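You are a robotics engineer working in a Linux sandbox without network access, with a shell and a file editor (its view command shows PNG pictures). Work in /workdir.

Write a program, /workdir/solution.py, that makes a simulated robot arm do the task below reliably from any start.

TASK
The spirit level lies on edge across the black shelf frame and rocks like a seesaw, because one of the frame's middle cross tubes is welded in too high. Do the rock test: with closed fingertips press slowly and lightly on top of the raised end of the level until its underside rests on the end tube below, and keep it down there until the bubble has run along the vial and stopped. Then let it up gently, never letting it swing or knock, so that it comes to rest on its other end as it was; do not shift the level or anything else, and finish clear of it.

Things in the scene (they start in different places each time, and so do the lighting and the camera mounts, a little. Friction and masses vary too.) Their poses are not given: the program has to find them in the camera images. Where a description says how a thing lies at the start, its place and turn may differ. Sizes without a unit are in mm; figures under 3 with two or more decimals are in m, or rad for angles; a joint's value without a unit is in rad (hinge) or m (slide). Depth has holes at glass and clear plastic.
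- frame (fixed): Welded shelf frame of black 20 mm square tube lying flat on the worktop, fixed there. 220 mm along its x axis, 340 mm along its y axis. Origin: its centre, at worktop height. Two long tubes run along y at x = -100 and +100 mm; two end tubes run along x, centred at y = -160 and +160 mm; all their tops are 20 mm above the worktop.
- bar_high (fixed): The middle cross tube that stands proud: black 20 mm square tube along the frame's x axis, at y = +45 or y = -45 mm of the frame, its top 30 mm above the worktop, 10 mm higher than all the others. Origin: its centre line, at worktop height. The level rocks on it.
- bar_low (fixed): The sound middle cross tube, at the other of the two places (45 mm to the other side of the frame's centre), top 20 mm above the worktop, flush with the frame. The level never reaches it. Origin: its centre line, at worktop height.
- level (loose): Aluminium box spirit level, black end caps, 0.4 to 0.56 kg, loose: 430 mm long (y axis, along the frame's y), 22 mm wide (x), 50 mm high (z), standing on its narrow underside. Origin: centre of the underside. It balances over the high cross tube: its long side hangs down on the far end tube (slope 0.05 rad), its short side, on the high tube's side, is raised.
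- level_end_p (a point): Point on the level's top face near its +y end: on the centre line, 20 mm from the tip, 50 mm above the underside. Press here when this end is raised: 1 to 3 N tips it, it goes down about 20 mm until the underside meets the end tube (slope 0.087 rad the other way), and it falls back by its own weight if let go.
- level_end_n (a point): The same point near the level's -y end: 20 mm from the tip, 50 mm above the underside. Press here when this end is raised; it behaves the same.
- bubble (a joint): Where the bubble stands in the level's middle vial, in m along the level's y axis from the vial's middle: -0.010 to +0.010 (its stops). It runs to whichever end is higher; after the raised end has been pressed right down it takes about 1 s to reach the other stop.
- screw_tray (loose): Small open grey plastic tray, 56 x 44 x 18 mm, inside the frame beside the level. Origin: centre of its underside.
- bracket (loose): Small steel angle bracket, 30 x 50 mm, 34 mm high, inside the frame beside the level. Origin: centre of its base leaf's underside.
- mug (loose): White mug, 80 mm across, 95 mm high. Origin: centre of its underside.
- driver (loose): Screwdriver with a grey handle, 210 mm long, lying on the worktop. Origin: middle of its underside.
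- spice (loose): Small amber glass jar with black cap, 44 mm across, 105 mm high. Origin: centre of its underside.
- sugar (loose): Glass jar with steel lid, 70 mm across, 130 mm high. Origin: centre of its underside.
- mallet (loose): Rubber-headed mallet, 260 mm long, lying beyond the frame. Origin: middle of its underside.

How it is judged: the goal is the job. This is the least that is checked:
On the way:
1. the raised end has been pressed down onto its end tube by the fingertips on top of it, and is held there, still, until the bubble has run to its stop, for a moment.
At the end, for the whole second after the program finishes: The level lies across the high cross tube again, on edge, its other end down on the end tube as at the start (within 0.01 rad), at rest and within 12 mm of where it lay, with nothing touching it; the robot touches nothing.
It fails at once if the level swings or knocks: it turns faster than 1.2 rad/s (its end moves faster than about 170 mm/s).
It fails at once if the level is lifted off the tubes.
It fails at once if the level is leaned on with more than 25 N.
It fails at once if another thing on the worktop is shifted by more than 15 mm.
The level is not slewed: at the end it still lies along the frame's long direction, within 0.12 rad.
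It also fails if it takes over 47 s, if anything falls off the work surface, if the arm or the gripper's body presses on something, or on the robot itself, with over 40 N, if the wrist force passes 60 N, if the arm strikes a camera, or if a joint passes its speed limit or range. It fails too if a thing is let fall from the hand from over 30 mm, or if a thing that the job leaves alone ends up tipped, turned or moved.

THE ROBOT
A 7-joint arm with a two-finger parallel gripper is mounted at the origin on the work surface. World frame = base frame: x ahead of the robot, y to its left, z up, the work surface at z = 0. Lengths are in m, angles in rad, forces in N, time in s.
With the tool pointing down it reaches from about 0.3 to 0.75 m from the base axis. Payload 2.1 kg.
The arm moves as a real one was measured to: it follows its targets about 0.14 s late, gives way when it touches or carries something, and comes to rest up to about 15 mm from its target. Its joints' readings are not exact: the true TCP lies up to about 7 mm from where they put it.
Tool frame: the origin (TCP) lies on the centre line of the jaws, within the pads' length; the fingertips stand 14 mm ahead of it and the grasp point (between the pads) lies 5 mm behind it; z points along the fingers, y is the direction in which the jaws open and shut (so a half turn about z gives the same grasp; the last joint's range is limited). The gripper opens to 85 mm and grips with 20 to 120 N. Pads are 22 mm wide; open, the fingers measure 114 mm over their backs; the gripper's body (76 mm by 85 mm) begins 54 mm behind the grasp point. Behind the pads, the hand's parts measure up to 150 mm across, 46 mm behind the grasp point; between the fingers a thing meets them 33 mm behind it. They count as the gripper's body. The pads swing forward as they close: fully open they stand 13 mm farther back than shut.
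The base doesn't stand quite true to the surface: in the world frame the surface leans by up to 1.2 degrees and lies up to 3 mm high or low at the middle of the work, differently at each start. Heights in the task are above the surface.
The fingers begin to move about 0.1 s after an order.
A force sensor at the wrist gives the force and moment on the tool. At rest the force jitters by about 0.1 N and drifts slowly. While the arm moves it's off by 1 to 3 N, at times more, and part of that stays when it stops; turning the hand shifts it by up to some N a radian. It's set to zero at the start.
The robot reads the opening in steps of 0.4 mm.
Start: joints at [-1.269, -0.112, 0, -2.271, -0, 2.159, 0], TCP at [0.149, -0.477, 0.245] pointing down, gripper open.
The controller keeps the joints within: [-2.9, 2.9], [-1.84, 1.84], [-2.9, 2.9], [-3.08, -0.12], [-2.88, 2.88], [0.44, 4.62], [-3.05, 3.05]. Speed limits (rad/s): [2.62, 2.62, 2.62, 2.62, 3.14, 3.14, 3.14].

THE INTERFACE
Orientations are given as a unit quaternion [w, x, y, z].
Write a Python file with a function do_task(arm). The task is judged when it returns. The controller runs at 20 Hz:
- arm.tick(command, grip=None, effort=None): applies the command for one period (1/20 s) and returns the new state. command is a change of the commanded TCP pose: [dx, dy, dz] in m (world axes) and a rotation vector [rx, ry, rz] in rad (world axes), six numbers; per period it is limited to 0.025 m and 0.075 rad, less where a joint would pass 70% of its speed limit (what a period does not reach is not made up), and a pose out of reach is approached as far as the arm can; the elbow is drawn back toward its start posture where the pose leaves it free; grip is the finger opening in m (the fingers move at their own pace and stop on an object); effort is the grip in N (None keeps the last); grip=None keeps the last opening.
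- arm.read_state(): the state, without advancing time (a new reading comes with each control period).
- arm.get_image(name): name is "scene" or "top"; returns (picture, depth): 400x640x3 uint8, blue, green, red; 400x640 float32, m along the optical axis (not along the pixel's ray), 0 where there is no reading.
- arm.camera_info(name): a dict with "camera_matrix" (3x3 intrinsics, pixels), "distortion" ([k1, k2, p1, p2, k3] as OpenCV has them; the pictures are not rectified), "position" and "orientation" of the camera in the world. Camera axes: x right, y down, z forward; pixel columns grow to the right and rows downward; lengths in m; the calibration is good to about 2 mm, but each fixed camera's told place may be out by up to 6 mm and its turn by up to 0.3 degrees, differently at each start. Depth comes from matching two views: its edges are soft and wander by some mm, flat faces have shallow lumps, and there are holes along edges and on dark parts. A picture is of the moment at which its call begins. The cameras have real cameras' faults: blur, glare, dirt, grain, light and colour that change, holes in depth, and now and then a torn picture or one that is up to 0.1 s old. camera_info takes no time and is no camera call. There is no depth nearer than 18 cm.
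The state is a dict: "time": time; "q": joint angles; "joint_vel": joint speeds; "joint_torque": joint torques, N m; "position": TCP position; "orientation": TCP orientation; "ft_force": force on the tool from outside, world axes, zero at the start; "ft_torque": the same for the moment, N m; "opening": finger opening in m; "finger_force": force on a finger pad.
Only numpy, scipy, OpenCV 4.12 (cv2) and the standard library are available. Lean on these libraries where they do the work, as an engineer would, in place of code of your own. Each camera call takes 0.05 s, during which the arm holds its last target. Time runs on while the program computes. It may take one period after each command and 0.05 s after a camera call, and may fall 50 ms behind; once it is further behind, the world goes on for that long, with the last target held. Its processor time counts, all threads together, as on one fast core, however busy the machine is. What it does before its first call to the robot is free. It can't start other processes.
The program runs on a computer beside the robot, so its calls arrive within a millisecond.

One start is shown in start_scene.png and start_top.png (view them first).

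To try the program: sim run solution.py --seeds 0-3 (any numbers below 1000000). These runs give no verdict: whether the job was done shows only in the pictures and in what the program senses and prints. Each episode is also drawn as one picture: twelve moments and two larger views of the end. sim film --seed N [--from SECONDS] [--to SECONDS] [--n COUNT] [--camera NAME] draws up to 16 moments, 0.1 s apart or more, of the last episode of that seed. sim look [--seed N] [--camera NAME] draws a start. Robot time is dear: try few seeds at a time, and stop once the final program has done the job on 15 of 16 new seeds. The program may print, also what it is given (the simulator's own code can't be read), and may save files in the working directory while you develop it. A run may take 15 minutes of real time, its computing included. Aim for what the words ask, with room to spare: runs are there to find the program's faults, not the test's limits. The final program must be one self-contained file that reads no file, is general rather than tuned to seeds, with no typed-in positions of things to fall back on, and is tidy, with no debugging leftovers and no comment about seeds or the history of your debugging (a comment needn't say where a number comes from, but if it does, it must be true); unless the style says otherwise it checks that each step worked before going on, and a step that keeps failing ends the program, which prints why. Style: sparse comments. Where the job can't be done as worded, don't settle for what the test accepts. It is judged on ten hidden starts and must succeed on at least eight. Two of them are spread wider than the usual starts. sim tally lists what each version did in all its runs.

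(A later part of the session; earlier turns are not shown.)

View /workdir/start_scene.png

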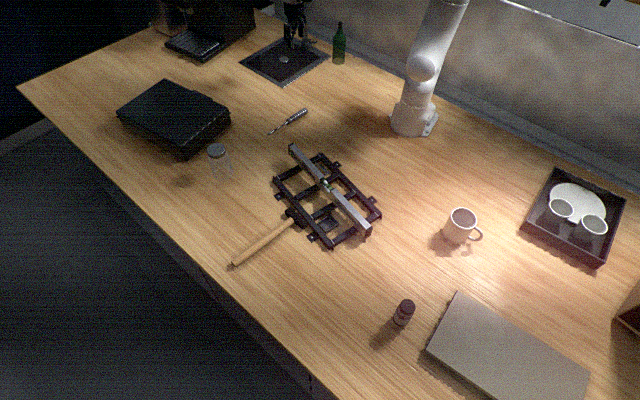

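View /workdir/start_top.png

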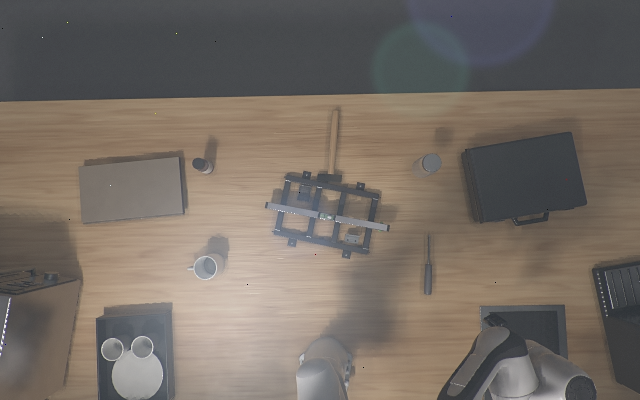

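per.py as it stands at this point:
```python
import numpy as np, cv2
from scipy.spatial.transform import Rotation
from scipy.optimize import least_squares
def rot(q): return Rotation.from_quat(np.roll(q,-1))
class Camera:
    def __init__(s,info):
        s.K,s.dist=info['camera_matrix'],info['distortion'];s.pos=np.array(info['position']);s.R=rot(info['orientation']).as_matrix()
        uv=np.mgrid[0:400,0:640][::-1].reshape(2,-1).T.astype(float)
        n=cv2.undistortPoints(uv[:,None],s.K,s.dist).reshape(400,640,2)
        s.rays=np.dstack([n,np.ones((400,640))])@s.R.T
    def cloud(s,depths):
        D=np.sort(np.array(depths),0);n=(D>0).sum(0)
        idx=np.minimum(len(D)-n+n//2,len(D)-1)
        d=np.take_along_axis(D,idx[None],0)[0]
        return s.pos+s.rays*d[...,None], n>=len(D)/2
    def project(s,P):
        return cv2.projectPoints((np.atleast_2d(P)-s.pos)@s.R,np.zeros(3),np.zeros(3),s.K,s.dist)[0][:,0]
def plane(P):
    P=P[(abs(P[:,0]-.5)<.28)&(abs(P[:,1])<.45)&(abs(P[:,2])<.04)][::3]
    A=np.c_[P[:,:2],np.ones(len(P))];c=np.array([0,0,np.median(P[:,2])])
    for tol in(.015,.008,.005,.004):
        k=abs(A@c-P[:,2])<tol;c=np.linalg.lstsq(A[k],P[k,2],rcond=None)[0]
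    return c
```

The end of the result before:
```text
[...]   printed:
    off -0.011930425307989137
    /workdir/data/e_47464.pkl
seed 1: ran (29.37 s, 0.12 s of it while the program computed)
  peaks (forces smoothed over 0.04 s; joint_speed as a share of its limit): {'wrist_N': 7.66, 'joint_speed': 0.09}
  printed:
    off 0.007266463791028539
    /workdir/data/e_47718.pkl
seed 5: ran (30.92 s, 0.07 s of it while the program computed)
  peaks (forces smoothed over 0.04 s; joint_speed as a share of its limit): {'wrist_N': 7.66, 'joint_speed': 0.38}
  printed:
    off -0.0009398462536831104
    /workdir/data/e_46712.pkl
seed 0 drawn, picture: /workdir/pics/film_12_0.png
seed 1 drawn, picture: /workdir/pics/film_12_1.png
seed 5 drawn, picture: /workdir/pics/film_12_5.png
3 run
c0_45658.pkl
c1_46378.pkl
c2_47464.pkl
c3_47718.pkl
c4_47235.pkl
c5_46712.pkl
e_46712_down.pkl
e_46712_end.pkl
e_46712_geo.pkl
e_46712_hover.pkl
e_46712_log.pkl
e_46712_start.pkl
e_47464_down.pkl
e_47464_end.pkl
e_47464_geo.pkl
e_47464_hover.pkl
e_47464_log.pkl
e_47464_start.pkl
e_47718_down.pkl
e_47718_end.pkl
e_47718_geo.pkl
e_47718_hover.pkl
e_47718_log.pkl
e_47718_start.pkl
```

```bash
cd /workdir; cat > t2.py <<'E'
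from per import *
import pickle,glob
np.set_printoptions(precision=1,suppress=True,linewidth=200)
rows=[];pr=[]
for e in('47464','47718','46712'):
    ld=lambda k:pickle.load(open(f'data/e_{e}_{k}.pkl','rb'))
    ce,u,v,goal,pt=ld('geo');L=ld('log')
    print(e,goal*1e3)
    for r in L[110::8]: print(int(r[0]),'%.1f'%r[1],(r[2:5]-goal)*1e3,(r[5:8]-goal)*1e3,r[8:11],r[11:14]*100,r[14:17]*1e3)
    row=[];prow=[]
    for k in('hover','down'):
        d=ld(k);c=Camera(d['scene']['info']);P,ok=c.cloud([x[1] for x in d['scene']['fr']])
        im=np.median([x[0] for x in d['scene']['fr']],0).astype(np.uint8)
        tip=d['state']['position']-[0,0,.014]
        U,V=c.project(tip)[0].round().astype(int)
        dd=np.linalg.norm(P-c.pos,axis=2)-np.linalg.norm(tip-c.pos)
        col=cv2.applyColorMap(np.clip((dd+.08)/.2*255,0,255).astype(np.uint8),cv2.COLORMAP_TURBO);col[~ok]=0
        for a in(im,col):
            a=cv2.resize(a[V-35:V+25,U-30:U+30],None,fx=8,fy=8,interpolation=cv2.INTER_NEAREST);cv2.circle(a,(244,284),3,(0,0,255),-1);row.append(a)
        s=(P-tip)[...,:2]@u;t=(P-tip)[...,:2]@v;z=(P-tip)[...,2]
        m=ok&(abs(s)<.07)&(abs(t)<.06)&(z>-.07)&(z<.1)
        for a in(s,t):
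            im=np.full((600,480,3),255,np.uint8);cv2.line(im,(240,0),(240,600),(0,0,255));cv2.line(im,(0,350),(480,350),(0,0,255))
            for x,y in zip(a[m],z[m]):cv2.circle(im,(int(240+x*3500),int(350-y*3500)),2,(0,0,0),-1)
            prow.append(im)
    rows.append(np.hstack(row));pr.append(np.hstack(prow))
cv2.imwrite('v.png',np.vstack(rows));cv2.imwrite('w.png',np.vstack(pr))
E
python3 t2.py
```

View /workdir/v.png

View /workdir/w.png

```text
47464 [444.5 -20.6 102.6]
1 6.2 [ 0.   0.  34.3] [-1.7  1.  44.9] [-9.  -5.6 -0.1] [-17.8  36.7   8.5] [16.2  6.4  8. ]
1 6.6 [ 0.  0. 25.] [-1.   1.1 26.9] [-8.8 -4.9  0. ] [-15.5  34.1   8.5] [17.4  9.1  7.8]
2 7.0 [ 0.  0. 25.] [-0.8  1.2 26.2] [-8.4 -4.8 -0.1] [-17.1  35.9   8.4] [17.4  8.8  7.9]
3 7.4 [ 0.4 -0.6 24.2] [-0.2  0.5 26.4] [-8.6 -4.9 -0.1] [-17.   35.    8.7] [11.5  6.1  5.6]
3 7.8 [ 0.4 -0.9 23.3] [-0.2  0.3 25.3] [-8.3 -4.7 -0.2] [-15.7  34.8   7.1] [1.9 1.5 1. ]
3 8.2 [ 0.5 -1.  23.2] [-0.1 -0.1 25.1] [-8.2 -5.   0.1] [-15.2  34.7   7.6] [ 0.1  0.1 -0.2]
3 8.6 [ 0.6 -1.  23.1] [-0.1  0.  25.1] [-8.2 -5.  -0. ] [-14.3  36.4   8. ] [-0.  -0.1 -0.1]
3 9.0 [ 0.6 -1.  23. ] [-0.1  0.  25.1] [-8.3 -4.9  0.1] [-14.7  38.2   6.6] [-0.  -0.2  0. ]
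3 9.4 [ 0.7 -1.  22.9] [-0.1 -0.  25.1] [-8.4 -4.9  0.1] [-13.8  35.8   8. ] [-0.  -0.2 -0.1]
4 9.8 [ 0.7 -1.  22.8] [-0.1  0.  25.1] [-8.2 -5.  -0.1] [-14.3  36.4   8. ] [-0.  -0.2  0. ]
5 10.8 [ 0.7 -1.  22.4] [-0.1  0.  25.1] [-8.4 -5.1  0. ] [-14.7  35.9   9.6] [-0.  -0.1 -0. ]
5 11.2 [ 0.8 -1.  19.2] [-0.1 -0.  22.8] [-8.4 -4.9 -0. ] [-16.5  36.6   6.7] [-0.2 -0.6 -0. ]
5 11.6 [ 0.8 -1.  16. ] [-0.  -0.  19.4] [-8.6 -4.9  0.3] [-13.9  35.8   6.6] [-0.2 -0.2 -0.1]
5 12.0 [ 0.8 -1.  12.8] [ 0.  -0.  16.3] [-8.4 -5.2 -0.3] [-15.6  35.4   8.8] [-0.2 -0.3 -0.2]
5 12.4 [ 0.8 -1.   9.6] [ 0.1 -0.  13.1] [-8.5 -4.6 -0.3] [-14.2  36.1   8.1] [-0.3 -0.3 -0.2]
5 12.8 [ 0.8 -0.9  6.4] [ 0.1 -0.1  9.9] [-8.2 -4.8 -0. ] [-12.1  34.9   6.3] [-0.4 -0.3 -0.3]
5 13.2 [ 0.7 -0.9  3.2] [ 0.1 -0.   6.6] [-8.6 -5.2  0.1] [-15.8  36.3   7.9] [-0.4 -0.2 -0.4]
5 13.6 [ 0.7 -0.9 -0. ] [0.7 0.1 4.8] [-8.7 -4.9  1.3] [-8.2 40.2  7.9] [-0.6 -2.5 -0.2]
5 14.0 [ 0.3 -1.  -3.2] [0.8 0.8 2.8] [-8.8 -4.2  1.6] [ 4.8 42.6  7.5] [-0.5 -3.8  0.1]
5 14.4 [ 0.  -1.5 -6.4] [ 0.5  1.4 -0.4] [-8.7 -4.   1.6] [16.2 41.4  8.7] [-0.3 -3.7  0.6]
5 14.8 [-0.2 -2.  -9.6] [ 0.7  1.2 -3.2] [-8.7 -3.6  2.6] [22.4 44.2  8.7] [-0.1 -4.6 -0.2]
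5 15.2 [ -0.5  -2.5 -12.8] [ 0.9  1.1 -4.9] [-8.8 -3.4  3.3] [23.  44.7  7.8] [-0.1 -6.6 -0.2]
5 15.6 [ -0.8  -2.9 -16. ] [ 0.8  1.1 -7.9] [-8.3 -3.1  3. ] [30.9 44.3  7.3] [ 0.1 -7.1 -0.4]
5 16.0 [ -1.1  -3.4 -19.2] [  0.5   1.1 -11. ] [-8.6 -3.2  3.3] [36.8 46.6  7.1] [ 0.2 -7.  -0.4]
5 16.4 [ -1.2  -3.8 -22.4] [  0.3   1.2 -14.1] [-9.6 -2.5  6.2] [51.9 63.3  8.3] [ 0.4 -7.  -0.4]
5 16.8 [ -1.6  -4.3 -25.6] [  1.2   1.2 -14.1] [-9.3 -2.5  6.1] [48.7 62.4  8.2] [  0.2 -10.9  -0.4]
6 17.2 [ -1.8  -4.5 -27.2] [  1.6   1.1 -14.2] [-9.6 -2.5  7.5] [53.  69.7  8.5] [  0.1 -14.1  -0.6]
6 17.6 [ -1.8  -4.5 -27.2] [  1.6   1.1 -14.2] [-9.6 -2.5  7.4] [53.5 70.1  5.9] [  0.1 -14.1  -0.6]
6 18.0 [ -1.8  -4.5 -27.2] [  1.7   1.1 -14.1] [-9.4 -2.3  7.7] [53.8 70.5  7.8] [  0.1 -14.2  -0.5]
6 18.4 [ -1.8  -4.5 -27.2] [  1.6   1.1 -14.2] [-9.6 -2.3  7.6] [52.6 69.9  8.1] [  0.1 -14.1  -0.6]
7 19.4 [ -2.3  -4.8 -24.8] [  1.6   1.1 -14.2] [-9.6 -2.2  7.5] [56.5 68.7  8.1] [  0.  -14.1  -0.5]
7 19.8 [ -2.9  -5.3 -21.6] [  1.6   1.  -14.2] [-9.8 -2.   7.4] [62.1 70.5  6.2] [  0.  -14.2  -0.6]
7 20.2 [ -3.6  -5.7 -18.4] [  1.6   0.9 -14.2] [-9.4 -1.8  7.3] [66.4 60.5  7.9] [  0.  -14.1  -0.9]
7 20.6 [ -4.2  -6.  -15.2] [  1.6   0.9 -14.1] [-9.1 -1.8  6.5] [63.2 55.9  8.6] [  0.  -14.1  -1. ]
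7 21.0 [ -4.9  -6.2 -12. ] [  1.7  -0.1 -14. ] [-9.  -2.2  4.6] [51.2 49.   7.2] [ -0.1 -14.6  -3.1]
7 21.4 [-5.6 -6.1 -8.8] [  1.9  -0.6 -13.6] [-8.7 -2.5  3.2] [43.  49.4  7.6] [ -0.2 -15.4  -4. ]
7 21.8 [-6.4 -5.7 -5.6] [  2.   -1.4 -10.8] [-8.2 -3.6  2.9] [17.6 43.7  7.8] [ -0.5 -16.8  -5.7]
7 22.2 [-7.2 -5.  -2.4] [ 2.  -2.5 -7.5] [-8.4 -4.6  2.5] [-12.3  36.3   7.3] [ -1.6 -17.7  -6.5]
7 22.6 [-7.9 -3.8  0.8] [ 1.6 -3.5 -4.8] [-8.1 -6.1  2. ] [-42.4  28.9   6.8] [ -2.7 -17.3  -6.7]
7 23.0 [-8.5 -2.3  4. ] [ 0.9 -3.7 -2.4] [-8.2 -5.9  1.3] [-42.9  30.6   8.3] [ -3.  -15.5  -6.7]
7 23.4 [-8.7 -0.9  7.2] [ 0.2 -3.6 -0.3] [-7.9 -5.9  1.1] [-45.4  31.3   8.9] [ -3.  -13.6  -6.6]
7 23.8 [-8.7  0.5 10.4] [-0.1 -2.9  3. ] [-7.7 -5.9  1.2] [-46.6  31.3   6.8] [ -3.1 -13.6  -5. ]
7 24.2 [-8.5  1.4 13.6] [-1.3 -0.6  4.9] [-8.  -5.   0.4] [-18.   35.4   6.7] [-3.  -9.6 -0.7]
7 24.6 [-7.9  1.4 16.8] [-1.8  0.2  6.9] [-8.1 -4.9  0.1] [-14.4  37.9   7.6] [-3.  -8.4  0.4]
7 25.0 [-7.1  1.3 20. ] [-2.1  0.2 10.1] [-8.2 -5.  -0.4] [-13.8  37.3   6.8] [-3.2 -8.9  0.4]
7 25.4 [-6.3  1.2 23.2] [-2.4  0.2 12.9] [-8.4 -4.9 -0.5] [-15.2  35.    6.6] [-3.3 -9.2  0.4]
7 25.8 [-5.3  1.2 26.4] [-2.6  0.2 15.7] [-8.6 -5.  -0.1] [-13.8  38.3   7.6] [-3.5 -9.7  0.3]
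7 26.2 [-4.2  1.1 29.6] [-2.6  0.2 18.7] [-8.5 -4.9 -0.1] [-14.5  38.4   7.8] [ -3.6 -10.    0.4]
7 26.6 [-3.3  1.  32.8] [-1.5  0.1 21.9] [-8.4 -5.2 -0.1] [-13.3  38.8   7.5] [ -3.7 -10.1   0.4]
7 27.0 [-2.8  1.  36. ] [-0.9  0.1 25. ] [-8.4 -5.1 -0.2] [-14.9  36.4   7.5] [-3.8 -9.9  0.5]
8 27.4 [-2.8  1.  36. ] [-0.7  0.1 26.4] [-8.2 -4.7 -0.3] [-14.6  36.9   7.9] [ -3.9 -10.3   0.4]
8 27.8 [-2.8  1.  36. ] [-0.7  0.1 26.4] [-8.4 -4.9 -0.2] [-13.4  36.5   7.2] [ -3.8 -10.2   0.5]
47718 [ 469.  -295.8   98.3]
1 6.3 [ 0.   0.  34.6] [ 0.6  3.7 44.1] [1.8 4.1 0.2] [2.2 3.4 6.6] [ 20.7  -1.2 -12.5]
1 6.7 [ 0.  0. 25.] [ 1.   3.4 25.9] [1.9 3.9 0.3] [1.9 3.7 7.5] [ 21.2  -0.1 -12.4]
2 7.1 [ 0.  0. 25.] [ 1.1  3.1 25.3] [2.2 4.1 0. ] [2.1 4.  8.2] [ 18.8   0.9 -11.9]
3 7.5 [-0.7 -1.6 24.8] [ 1.5  2.1 25.4] [2.1 3.8 0.4] [2.4 2.7 8.1] [ 14.4  -0.3 -11.2]
3 7.9 [-1.9 -2.7 24.8] [ 0.8  0.3 24.3] [2.  4.1 0.2] [3.9 2.4 8.2] [ 3.7  0.  -4. ]
3 8.3 [-2.5 -2.8 25.7] [ 0.6 -0.2 24. ] [ 2.   4.1 -0.1] [4.8 3.7 8.3] [ 0.4  0.5 -1.4]
3 8.7 [-3.  -2.4 26.6] [ 0.4 -0.5 24. ] [1.8 4.3 0.2] [3.5 2.5 8.2] [-0.8  1.2  0.4]
3 9.1 [-3.4 -1.8 27.6] [ 0.3 -0.7 24. ] [1.8 4.3 0.1] [4.3 3.3 7.4] [-1.8  1.8  1.2]
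3 9.5 [-3.7 -1.1 28.6] [ 0.2 -0.8 24. ] [2.1 4.2 0.2] [6.2 2.4 9.1] [-2.5  2.3  1.5]
4 9.9 [-3.8 -0.6 29.2] [ 0.2 -0.9 23.9] [2.  4.  0.1] [4.5 4.  7.6] [-3.   2.7  1.9]
5 10.9 [-3.8 -0.5 28.8] [ 0.1 -1.1 23.9] [ 1.9  4.2 -0.1] [3.8 3.  6.8] [-3.8  3.1  2.2]
5 11.3 [-3.8 -0.1 25.6] [-0.4 -0.6 22.8] [ 2.1  4.1 -0.1] [6.  1.3 8. ] [-4.7  2.6  2.6]
5 11.7 [-3.5 -0.1 22.4] [-1.2  0.1 21.1] [ 2.   3.8 -0.2] [5.  2.  8.5] [-5.6  2.   3.3]
5 12.1 [-2.9 -0.2 19.2] [-1.8  0.7 19.7] [2.2 3.7 0. ] [6.7 2.7 6.3] [-6.7  1.2  3.7]
5 12.5 [-2.1 -0.5 16. ] [-2.2  1.  18.5] [2.  4.2 0.4] [4.5 4.5 6.1] [-7.7  0.2  3.9]
5 12.9 [-1.3 -0.9 12.8] [-1.9  0.9 15.4] [ 2.1  4.2 -0. ] [5.7 2.4 6.8] [-7.8  0.1  4.1]
5 13.3 [-0.6 -1.3  9.6] [-1.5  0.8 12. ] [2.2 4.6 0.1] [5.8 3.2 6.8] [-8.   0.1  4.4]
5 13.7 [-0.  -1.5  6.4] [-1.2  0.6  8.9] [2.2 4.1 1. ] [-0.4  7.1  6.8] [-8.3 -0.1  4.4]
5 14.1 [ 0.3 -1.7  3.2] [-0.6 -0.1  7.7] [1.8 3.8 1.4] [-2.2  8.   7.5] [-9.8 -2.2  4.2]
5 14.5 [ 0.6 -1.4  0. ] [-0.8 -1.2  4.6] [1.5 3.7 1.1] [-16.   13.9   8.5] [-10.5  -2.8   2.5]
5 14.9 [ 0.9 -0.9 -3.2] [-0.6 -1.7  1.9] [1.4 3.1 1.5] [-24.2  16.7   9.7] [-11.2  -3.5   2. ]
5 15.3 [ 1.  -0.2 -6.4] [ 0.2 -1.8  0.4] [1.3 3.1 2.5] [-29.3  17.9   8.6] [-12.5  -5.4   2.6]
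5 15.7 [ 0.8  0.6 -9.6] [ 0.6 -1.9 -2.4] [1.2 2.6 2.3] [-35.6  19.8   6.9] [-12.9  -6.    2.8]
5 16.1 [  0.5   1.4 -12.8] [ 0.8 -2.  -5.4] [1.1 2.4 2.5] [-40.5  19.8   8.2] [-13.2  -6.2   3.1]
5 16.5 [  0.1   2.2 -16. ] [ 0.9 -1.9 -8.4] [1.4 2.3 2.6] [-46.3  21.9   9.4] [-13.4  -6.5   3.2]
5 16.9 [ -0.2   2.9 -19.2] [  1.   -1.9 -10. ] [1.1 2.1 4.3] [-48.7  31.1   4.9] [-14.5  -8.    3.5]
5 17.3 [ -0.6   3.7 -22.4] [  1.4  -2.  -10.1] [0.5 2.4 6.6] [-42.9  43.3   7.4] [-16.1 -10.3   3.7]
6 17.7 [ -0.7   3.8 -22.8] [  1.6  -2.1 -10.2] [0.4 2.6 7.2] [-39.6  44.5   8.6] [-16.9 -11.4   3.9]
6 18.1 [ -0.7   3.8 -22.8] [  1.6  -2.1 -10.2] [0.4 2.7 7.4] [-40.1  46.    6.3] [-17.1 -11.3   4. ]
6 18.5 [ -0.7   3.8 -22.8] [  1.6  -2.1 -10.2] [0.4 2.5 7.6] [-40.   45.1   8.5] [-17.2 -11.3   4. ]
7 19.5 [ -0.8   3.9 -22.4] [  1.6  -2.1 -10.2] [0.4 2.4 7.4] [-39.3  45.7   9.1] [-17.3 -11.3   4.1]
7 19.9 [ -1.4   4.8 -19.2] [  1.6  -2.1 -10.2] [0.4 2.5 7.3] [-43.6  46.1   8.5] [-17.4 -11.2   4.1]
7 20.3 [ -2.1   5.6 -16. ] [  1.6  -2.1 -10.2] [0.3 2.4 7.2] [-47.4  47.7   6.7] [-17.4 -11.1   4.2]
7 20.7 [ -2.7   6.4 -12.8] [  1.7  -2.  -10.1] [0.6 1.9 5.8] [-57.8  42.    6.4] [-17.5 -11.2   4.4]
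7 21.1 [-3.4  7.2 -9.6] [  1.9  -1.7 -10. ] [1.  1.9 4.4] [-57.6  28.3   5.8] [-17.7 -11.4   5.1]
7 21.5 [-4.3  7.8 -6.4] [ 2.5 -1.  -9.7] [1.2 2.1 2.7] [-47.9  22.7   6.1] [-17.9 -11.8   6.7]
7 21.9 [-5.3  8.1 -3.2] [ 2.6 -0.4 -7.8] [1.3 2.5 2.9] [-32.9  17.5   6.6] [-19.3 -13.9   7.8]
7 22.3 [-6.4  8.1  0. ] [ 2.5  0.6 -5. ] [2.2 3.3 2.4] [-16.7   9.2   8. ] [-21.2 -16.9   9.2]
7 22.7 [-7.3  7.6  3.2] [ 1.8  1.7 -2.5] [2.1 4.1 2.1] [5.5 3.6 9.4] [-20.8 -15.9  10.3]
7 23.1 [-7.9  6.8  6.4] [1.4 2.8 0.1] [2.4 5.5 1.8] [30.1 -5.9  7.6] [-20.  -14.2  11.6]
7 23.5 [-8.4  5.5  9.6] [0.8 3.3 1.9] [2.4 5.1 1.2] [30.  -5.2  9.2] [-18.8 -12.2  11.8]
7 23.9 [-8.6  4.2 12.8] [0.4 3.3 4.4] [2.2 5.1 0.9] [29.  -4.6  7.3] [-18.7 -11.6  11.4]
7 24.3 [-8.7  3.  16. ] [-0.3  2.6  7.6] [2.2 4.9 1.1] [27.9 -4.6  8. ] [-19.3 -11.5   9.9]
7 24.7 [-8.4  2.1 19.2] [-1.8  1.1  9.5] [2.  4.3 0.1] [6.2 5.9 7.6] [-19.4  -9.9   6.6]
7 25.1 [-7.5  1.8 22.4] [-2.2  0.9 12. ] [2.2 4.  0. ] [8.5 3.6 7.4] [-19.6  -9.6   6. ]
7 25.5 [-6.6  1.4 25.6] [-2.5  1.  15.1] [1.8 4.1 0.1] [7.8 5.2 7.7] [-19.7  -9.7   5.9]
7 25.9 [-5.6  0.9 28.8] [-2.6  1.1 18. ] [ 1.9  4.6 -0.1] [6.9 5.6 7.1] [-19.9  -9.7   5.9]
7 26.3 [-4.6  0.6 32. ] [-1.9  0.6 21.2] [ 2.2  4.1 -0. ] [4.7 4.1 7.3] [-20.1  -9.8   5.7]
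7 26.7 [-4.   0.4 35.2] [-1.2  0.1 24.3] [2.  4.1 0.2] [7.  3.8 5.4] [-20.1  -9.6   5.6]
8 27.1 [-3.8  0.4 36. ] [-0.9 -0.1 26.5] [2.1 4.  0.1] [6.6 4.5 8.1] [-20.4  -9.8   5.6]
8 27.5 [-3.8  0.4 36. ] [-1.  -0.1 26.5] [ 1.8  4.2 -0. ] [8.5 5.  8.3] [-20.3  -9.7   5.5]
46712 [570.8 360.7 103.7]
1 6.2 [ 0.   0.  34.2] [ 0.8 -4.4 41.7] [-2.  -2.2 -0.3] [-7.9 16.   9.7] [-16.7   1.6  -6.7]
1 6.6 [ 0.  0. 25.] [ 0.8 -4.3 24.8] [-1.5 -2.2 -0.2] [-9.4 15.5 10.1] [-16.5   2.5  -6.7]
2 7.0 [ 0.  0. 25.] [ 0.9 -4.  23.3] [-1.7 -2.4 -0.1] [-7.9 16.6  9.4] [-16.1   2.7  -6.5]
3 7.4 [-0.6  2.2 26.3] [ 1.1 -2.5 22.7] [-1.9 -2.5  0.1] [-8.5 16.7  9.7] [-11.1   2.4  -4.7]
3 7.8 [-1.6  3.1 28.5] [ 1.2  0.5 22.7] [-1.9 -2.2 -0. ] [-11.3  15.1  11.6] [-1.8  1.2 -0.7]
3 8.2 [-2.9  2.4 30.8] [ 1.4  0.9 22.4] [-1.8 -2.4 -0.2] [-10.5  17.2  10.7] [-0.1  0.9  0.1]
3 8.6 [-4.4  1.3 32.4] [ 2.   1.3 24.9] [-1.7 -2.1 -0.2] [-9.9 16.4 10.5] [ 1.4 -2.1  0.1]
3 9.0 [-6.   0.3 32.2] [ 0.8  0.5 25. ] [-1.9 -2.3  0.1] [-10.7  15.9  11.5] [ 0.2 -0.9  0.1]
3 9.4 [-6.3  0.1 32.2] [-0.1 -0.1 25.1] [-1.8 -2.2  0.3] [-10.5  16.4  12.4] [-0.5  0.1  0. ]
4 9.8 [-6.3  0.2 32.2] [-0.2 -0.2 25. ] [-1.9 -2.2  0.3] [-8.6 15.5 10.7] [-0.6  0.5  0. ]
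5 10.8 [-6.3  0.2 31.8] [-0.2 -0.2 25. ] [-1.7 -2.4  0.1] [-10.4  14.3  10.9] [-1.1  0.3  0. ]
5 11.2 [-6.1  0.4 28.6] [-1.  -0.8 23.7] [-1.5 -2.5 -0.2] [-9.3 13.4  8.8] [-2.1  1.9 -0. ]
5 11.6 [-5.5  0.8 25.4] [-1.7 -1.2 22. ] [-1.7 -2.3 -0. ] [-9.2 15.2  9.7] [-2.2  1.6  0. ]
5 12.0 [-4.8  1.3 22.2] [-2.2 -1.5 20.5] [-1.8 -2.2  0.1] [-11.   16.1  10.5] [-2.2  1.3 -0. ]
5 12.4 [-3.8  2.  19. ] [-2.6 -1.8 19.3] [-1.7 -2.2  0. ] [-10.6  15.6  11.2] [-2.1  1.  -0. ]
5 12.8 [-2.7  2.7 15.8] [-2.7 -1.9 17.8] [-1.8 -2.3  0. ] [-10.1  17.2  10.6] [-2.   0.7 -0.2]
5 13.2 [-1.7  3.4 12.6] [-2.5 -1.7 14.1] [-1.8 -2.3 -0.1] [-9.8 16.3 11.5] [-2.1  1.  -0.1]
5 13.6 [-0.7  4.1  9.4] [-2.4 -1.5 10.8] [-1.8 -2.5  0.1] [-11.9  15.8  12.2] [-2.   1.2 -0.2]
5 14.0 [0.2 4.7 6.2] [-1.9 -1.3  8.6] [-1.7 -2.4  0.8] [-10.7  16.8  11.5] [-1.4  0.3 -0.2]
5 14.4 [0.9 5.1 3. ] [-1.8 -0.5  6. ] [-1.6 -2.   1.1] [-1.7 15.7 10. ] [ 0.  -0.4 -0.1]
5 14.8 [ 1.6  5.1 -0.2] [-1.5  0.4  3. ] [-1.9 -1.6  1.1] [10.  13.6 11.4] [ 1.9 -1.2 -0. ]
5 15.2 [ 2.1  4.8 -3.4] [-1.1  1.   0.4] [-2.  -1.5  1.9] [17.8 14.  10.5] [ 3.9 -2.4  0.2]
5 15.6 [ 2.4  4.4 -6.6] [-0.5  1.4 -1.3] [-1.8 -1.3  1.9] [25.9 12.3 11.7] [ 5.7 -3.8  0.3]
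5 16.0 [ 2.5  3.8 -9.8] [-0.   1.4 -4.2] [-1.7 -1.2  2. ] [27.8 11.9 11.1] [ 6.5 -4.4  0.5]
5 16.4 [  2.5   3.2 -13. ] [ 0.3  1.5 -7.2] [-1.3 -1.1  2. ] [30.5  9.4 10.4] [ 7.2 -4.7  0.5]
5 16.8 [  2.3   2.6 -16.2] [  0.6   1.7 -10.2] [-1.8 -0.8  2.2] [36.5 11.8 11.5] [ 8.1 -5.   0.7]
5 17.2 [  1.9   1.9 -19.4] [  1.    1.8 -12. ] [-2.2 -0.9  4. ] [29.5 22.2 10.2] [ 8.9 -5.8  0.6]
5 17.6 [  1.5   1.2 -22.6] [  1.2   1.7 -12.1] [-2.2 -1.   4.5] [27.4 29.3  9.3] [ 9.3 -6.3  0.7]
5 18.0 [  0.9   0.5 -25.8] [  1.6   1.7 -12.2] [-2.5 -1.1  6.3] [17.1 39.  12. ] [ 9.8 -7.   0.6]
6 18.4 [  0.5   0.1 -27.8] [  1.9   1.6 -12.2] [-3.  -1.5  7.5] [13.7 47.  10.5] [10.2 -7.7  0.6]
6 18.8 [  0.5   0.1 -27.8] [  1.9   1.6 -12.2] [-3.2 -1.5  7.3] [13.8 47.8  9.4] [10.2 -7.7  0.6]
6 19.2 [  0.5   0.1 -27.8] [  1.9   1.6 -12.2] [-3.1 -1.3  7.2] [11.7 46.3  9.6] [10.3 -7.7  0.6]
6 19.6 [  0.5   0.1 -27.8] [  1.9   1.6 -12.2] [-3.2 -1.3  7.3] [12.3 48.  10.1] [10.3 -7.7  0.6]
7 20.6 [  0.   -0.3 -25.8] [  1.9   1.6 -12.2] [-3.1 -1.6  7.3] [12.8 49.8 10.7] [10.3 -7.7  0.6]
7 21.0 [ -0.7  -0.9 -22.6] [  1.9   1.6 -12.2] [-3.  -1.4  7.6] [15.5 48.2 10.9] [10.4 -7.7  0.7]
7 21.4 [ -1.5  -1.6 -19.4] [  1.9   1.6 -12.2] [-2.8 -1.7  7.7] [17.4 48.6  9.5] [10.4 -7.7  0.6]
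7 21.8 [ -2.2  -2.2 -16.2] [  2.    1.5 -12.1] [-2.2 -1.   6.1] [24.6 37.1  9.2] [10.5 -7.7  0.7]
7 22.2 [ -3.   -2.8 -13. ] [  2.    1.5 -12. ] [-2.2 -0.9  4.2] [30.9 27.5  9.8] [10.6 -7.9  0.9]
7 22.6 [-3.8 -3.4 -9.8] [  2.1   1.5 -11.9] [-1.6 -0.6  2.4] [40.4 12.2 10.3] [10.7 -8.1  1.1]
7 23.0 [-4.7 -3.9 -6.6] [  2.8   1.  -11. ] [-1.7 -1.   1.9] [22.7 15.4 10. ] [10.8 -9.5  0.9]
7 23.4 [-6.  -4.2 -3.4] [ 3.   0.2 -8.3] [-1.7 -1.6  1.7] [11.9 15.7 10.9] [ 11.5 -12.1   0.3]
7 23.8 [-7.1 -4.1 -0.2] [ 2.3 -0.6 -5.4] [-1.9 -1.9  1.5] [-2.6 16.2 11.7] [ 12.2 -14.    0.2]
7 24.2 [-7.9 -3.8  3. ] [ 1.9 -1.3 -3. ] [-2.1 -2.5  1.3] [-14.4  19.5  11.4] [ 12.7 -15.7  -0.1]
7 24.6 [-8.5 -3.2  6.2] [ 1.1 -2.  -0.4] [-1.9 -3.   0.9] [-27.7  20.2  13. ] [ 11.9 -14.9  -0.3]
7 25.0 [-8.9 -2.3  9.4] [ 0.3 -2.3  1.4] [-1.9 -3.1  0.5] [-31.1  20.   11.1] [ 10.3 -12.8  -0. ]
7 25.4 [-8.8 -1.5 12.6] [-0.4 -1.7  4.1] [-1.9 -2.9  0.3] [-30.8  21.   11.6] [ 10.1 -12.6   1.4]
7 25.8 [-8.6 -0.8 15.8] [-0.8 -1.6  7.3] [-2.  -3.2  0.7] [-30.1  20.9  11.5] [  9.8 -12.5   1.9]
7 26.2 [-8.2 -0.2 19. ] [-1.3 -0.9  9.8] [-1.8 -2.5  0. ] [-14.3  19.3  10.6] [ 10.  -13.    3.2]
7 26.6 [-7.5  0.  22.2] [-1.8 -0.5 12.1] [-1.9 -2.3 -0.2] [-12.8  18.4  11. ] [  9.8 -12.9   4.2]
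7 27.0 [-6.8  0.3 25.4] [-2.  -0.8 15.3] [-1.6 -2.4 -0.1] [-13.   16.8  12.6] [  9.5 -13.    4. ]
7 27.4 [-5.9  0.6 28.6] [-2.2 -1.1 18.2] [-1.7 -2.3 -0.1] [-11.2  19.2  12.6] [  9.2 -12.9   3.9]
7 27.8 [-5.1  1.1 31.8] [-1.9 -1.1 21.3] [-2.  -2.4 -0.3] [-13.8  18.1  10.8] [  8.9 -12.9   3.8]
7 28.2 [-4.5  1.5 35. ] [-1.  -0.7 24.5] [-1.7 -2.2 -0. ] [-12.7  18.3  11.2] [  8.8 -13.    3.6]
8 28.6 [-4.4  1.5 35.8] [-0.7 -0.5 26.6] [-2.1 -2.4 -0. ] [-12.1  19.2  10.9] [  8.8 -13.2   3.6]
8 29.0 [-4.4  1.5 35.8] [-0.7 -0.5 26.6] [-2.  -2.2  0. ] [-13.   19.8  11.4] [  8.8 -13.1   3.5]
```

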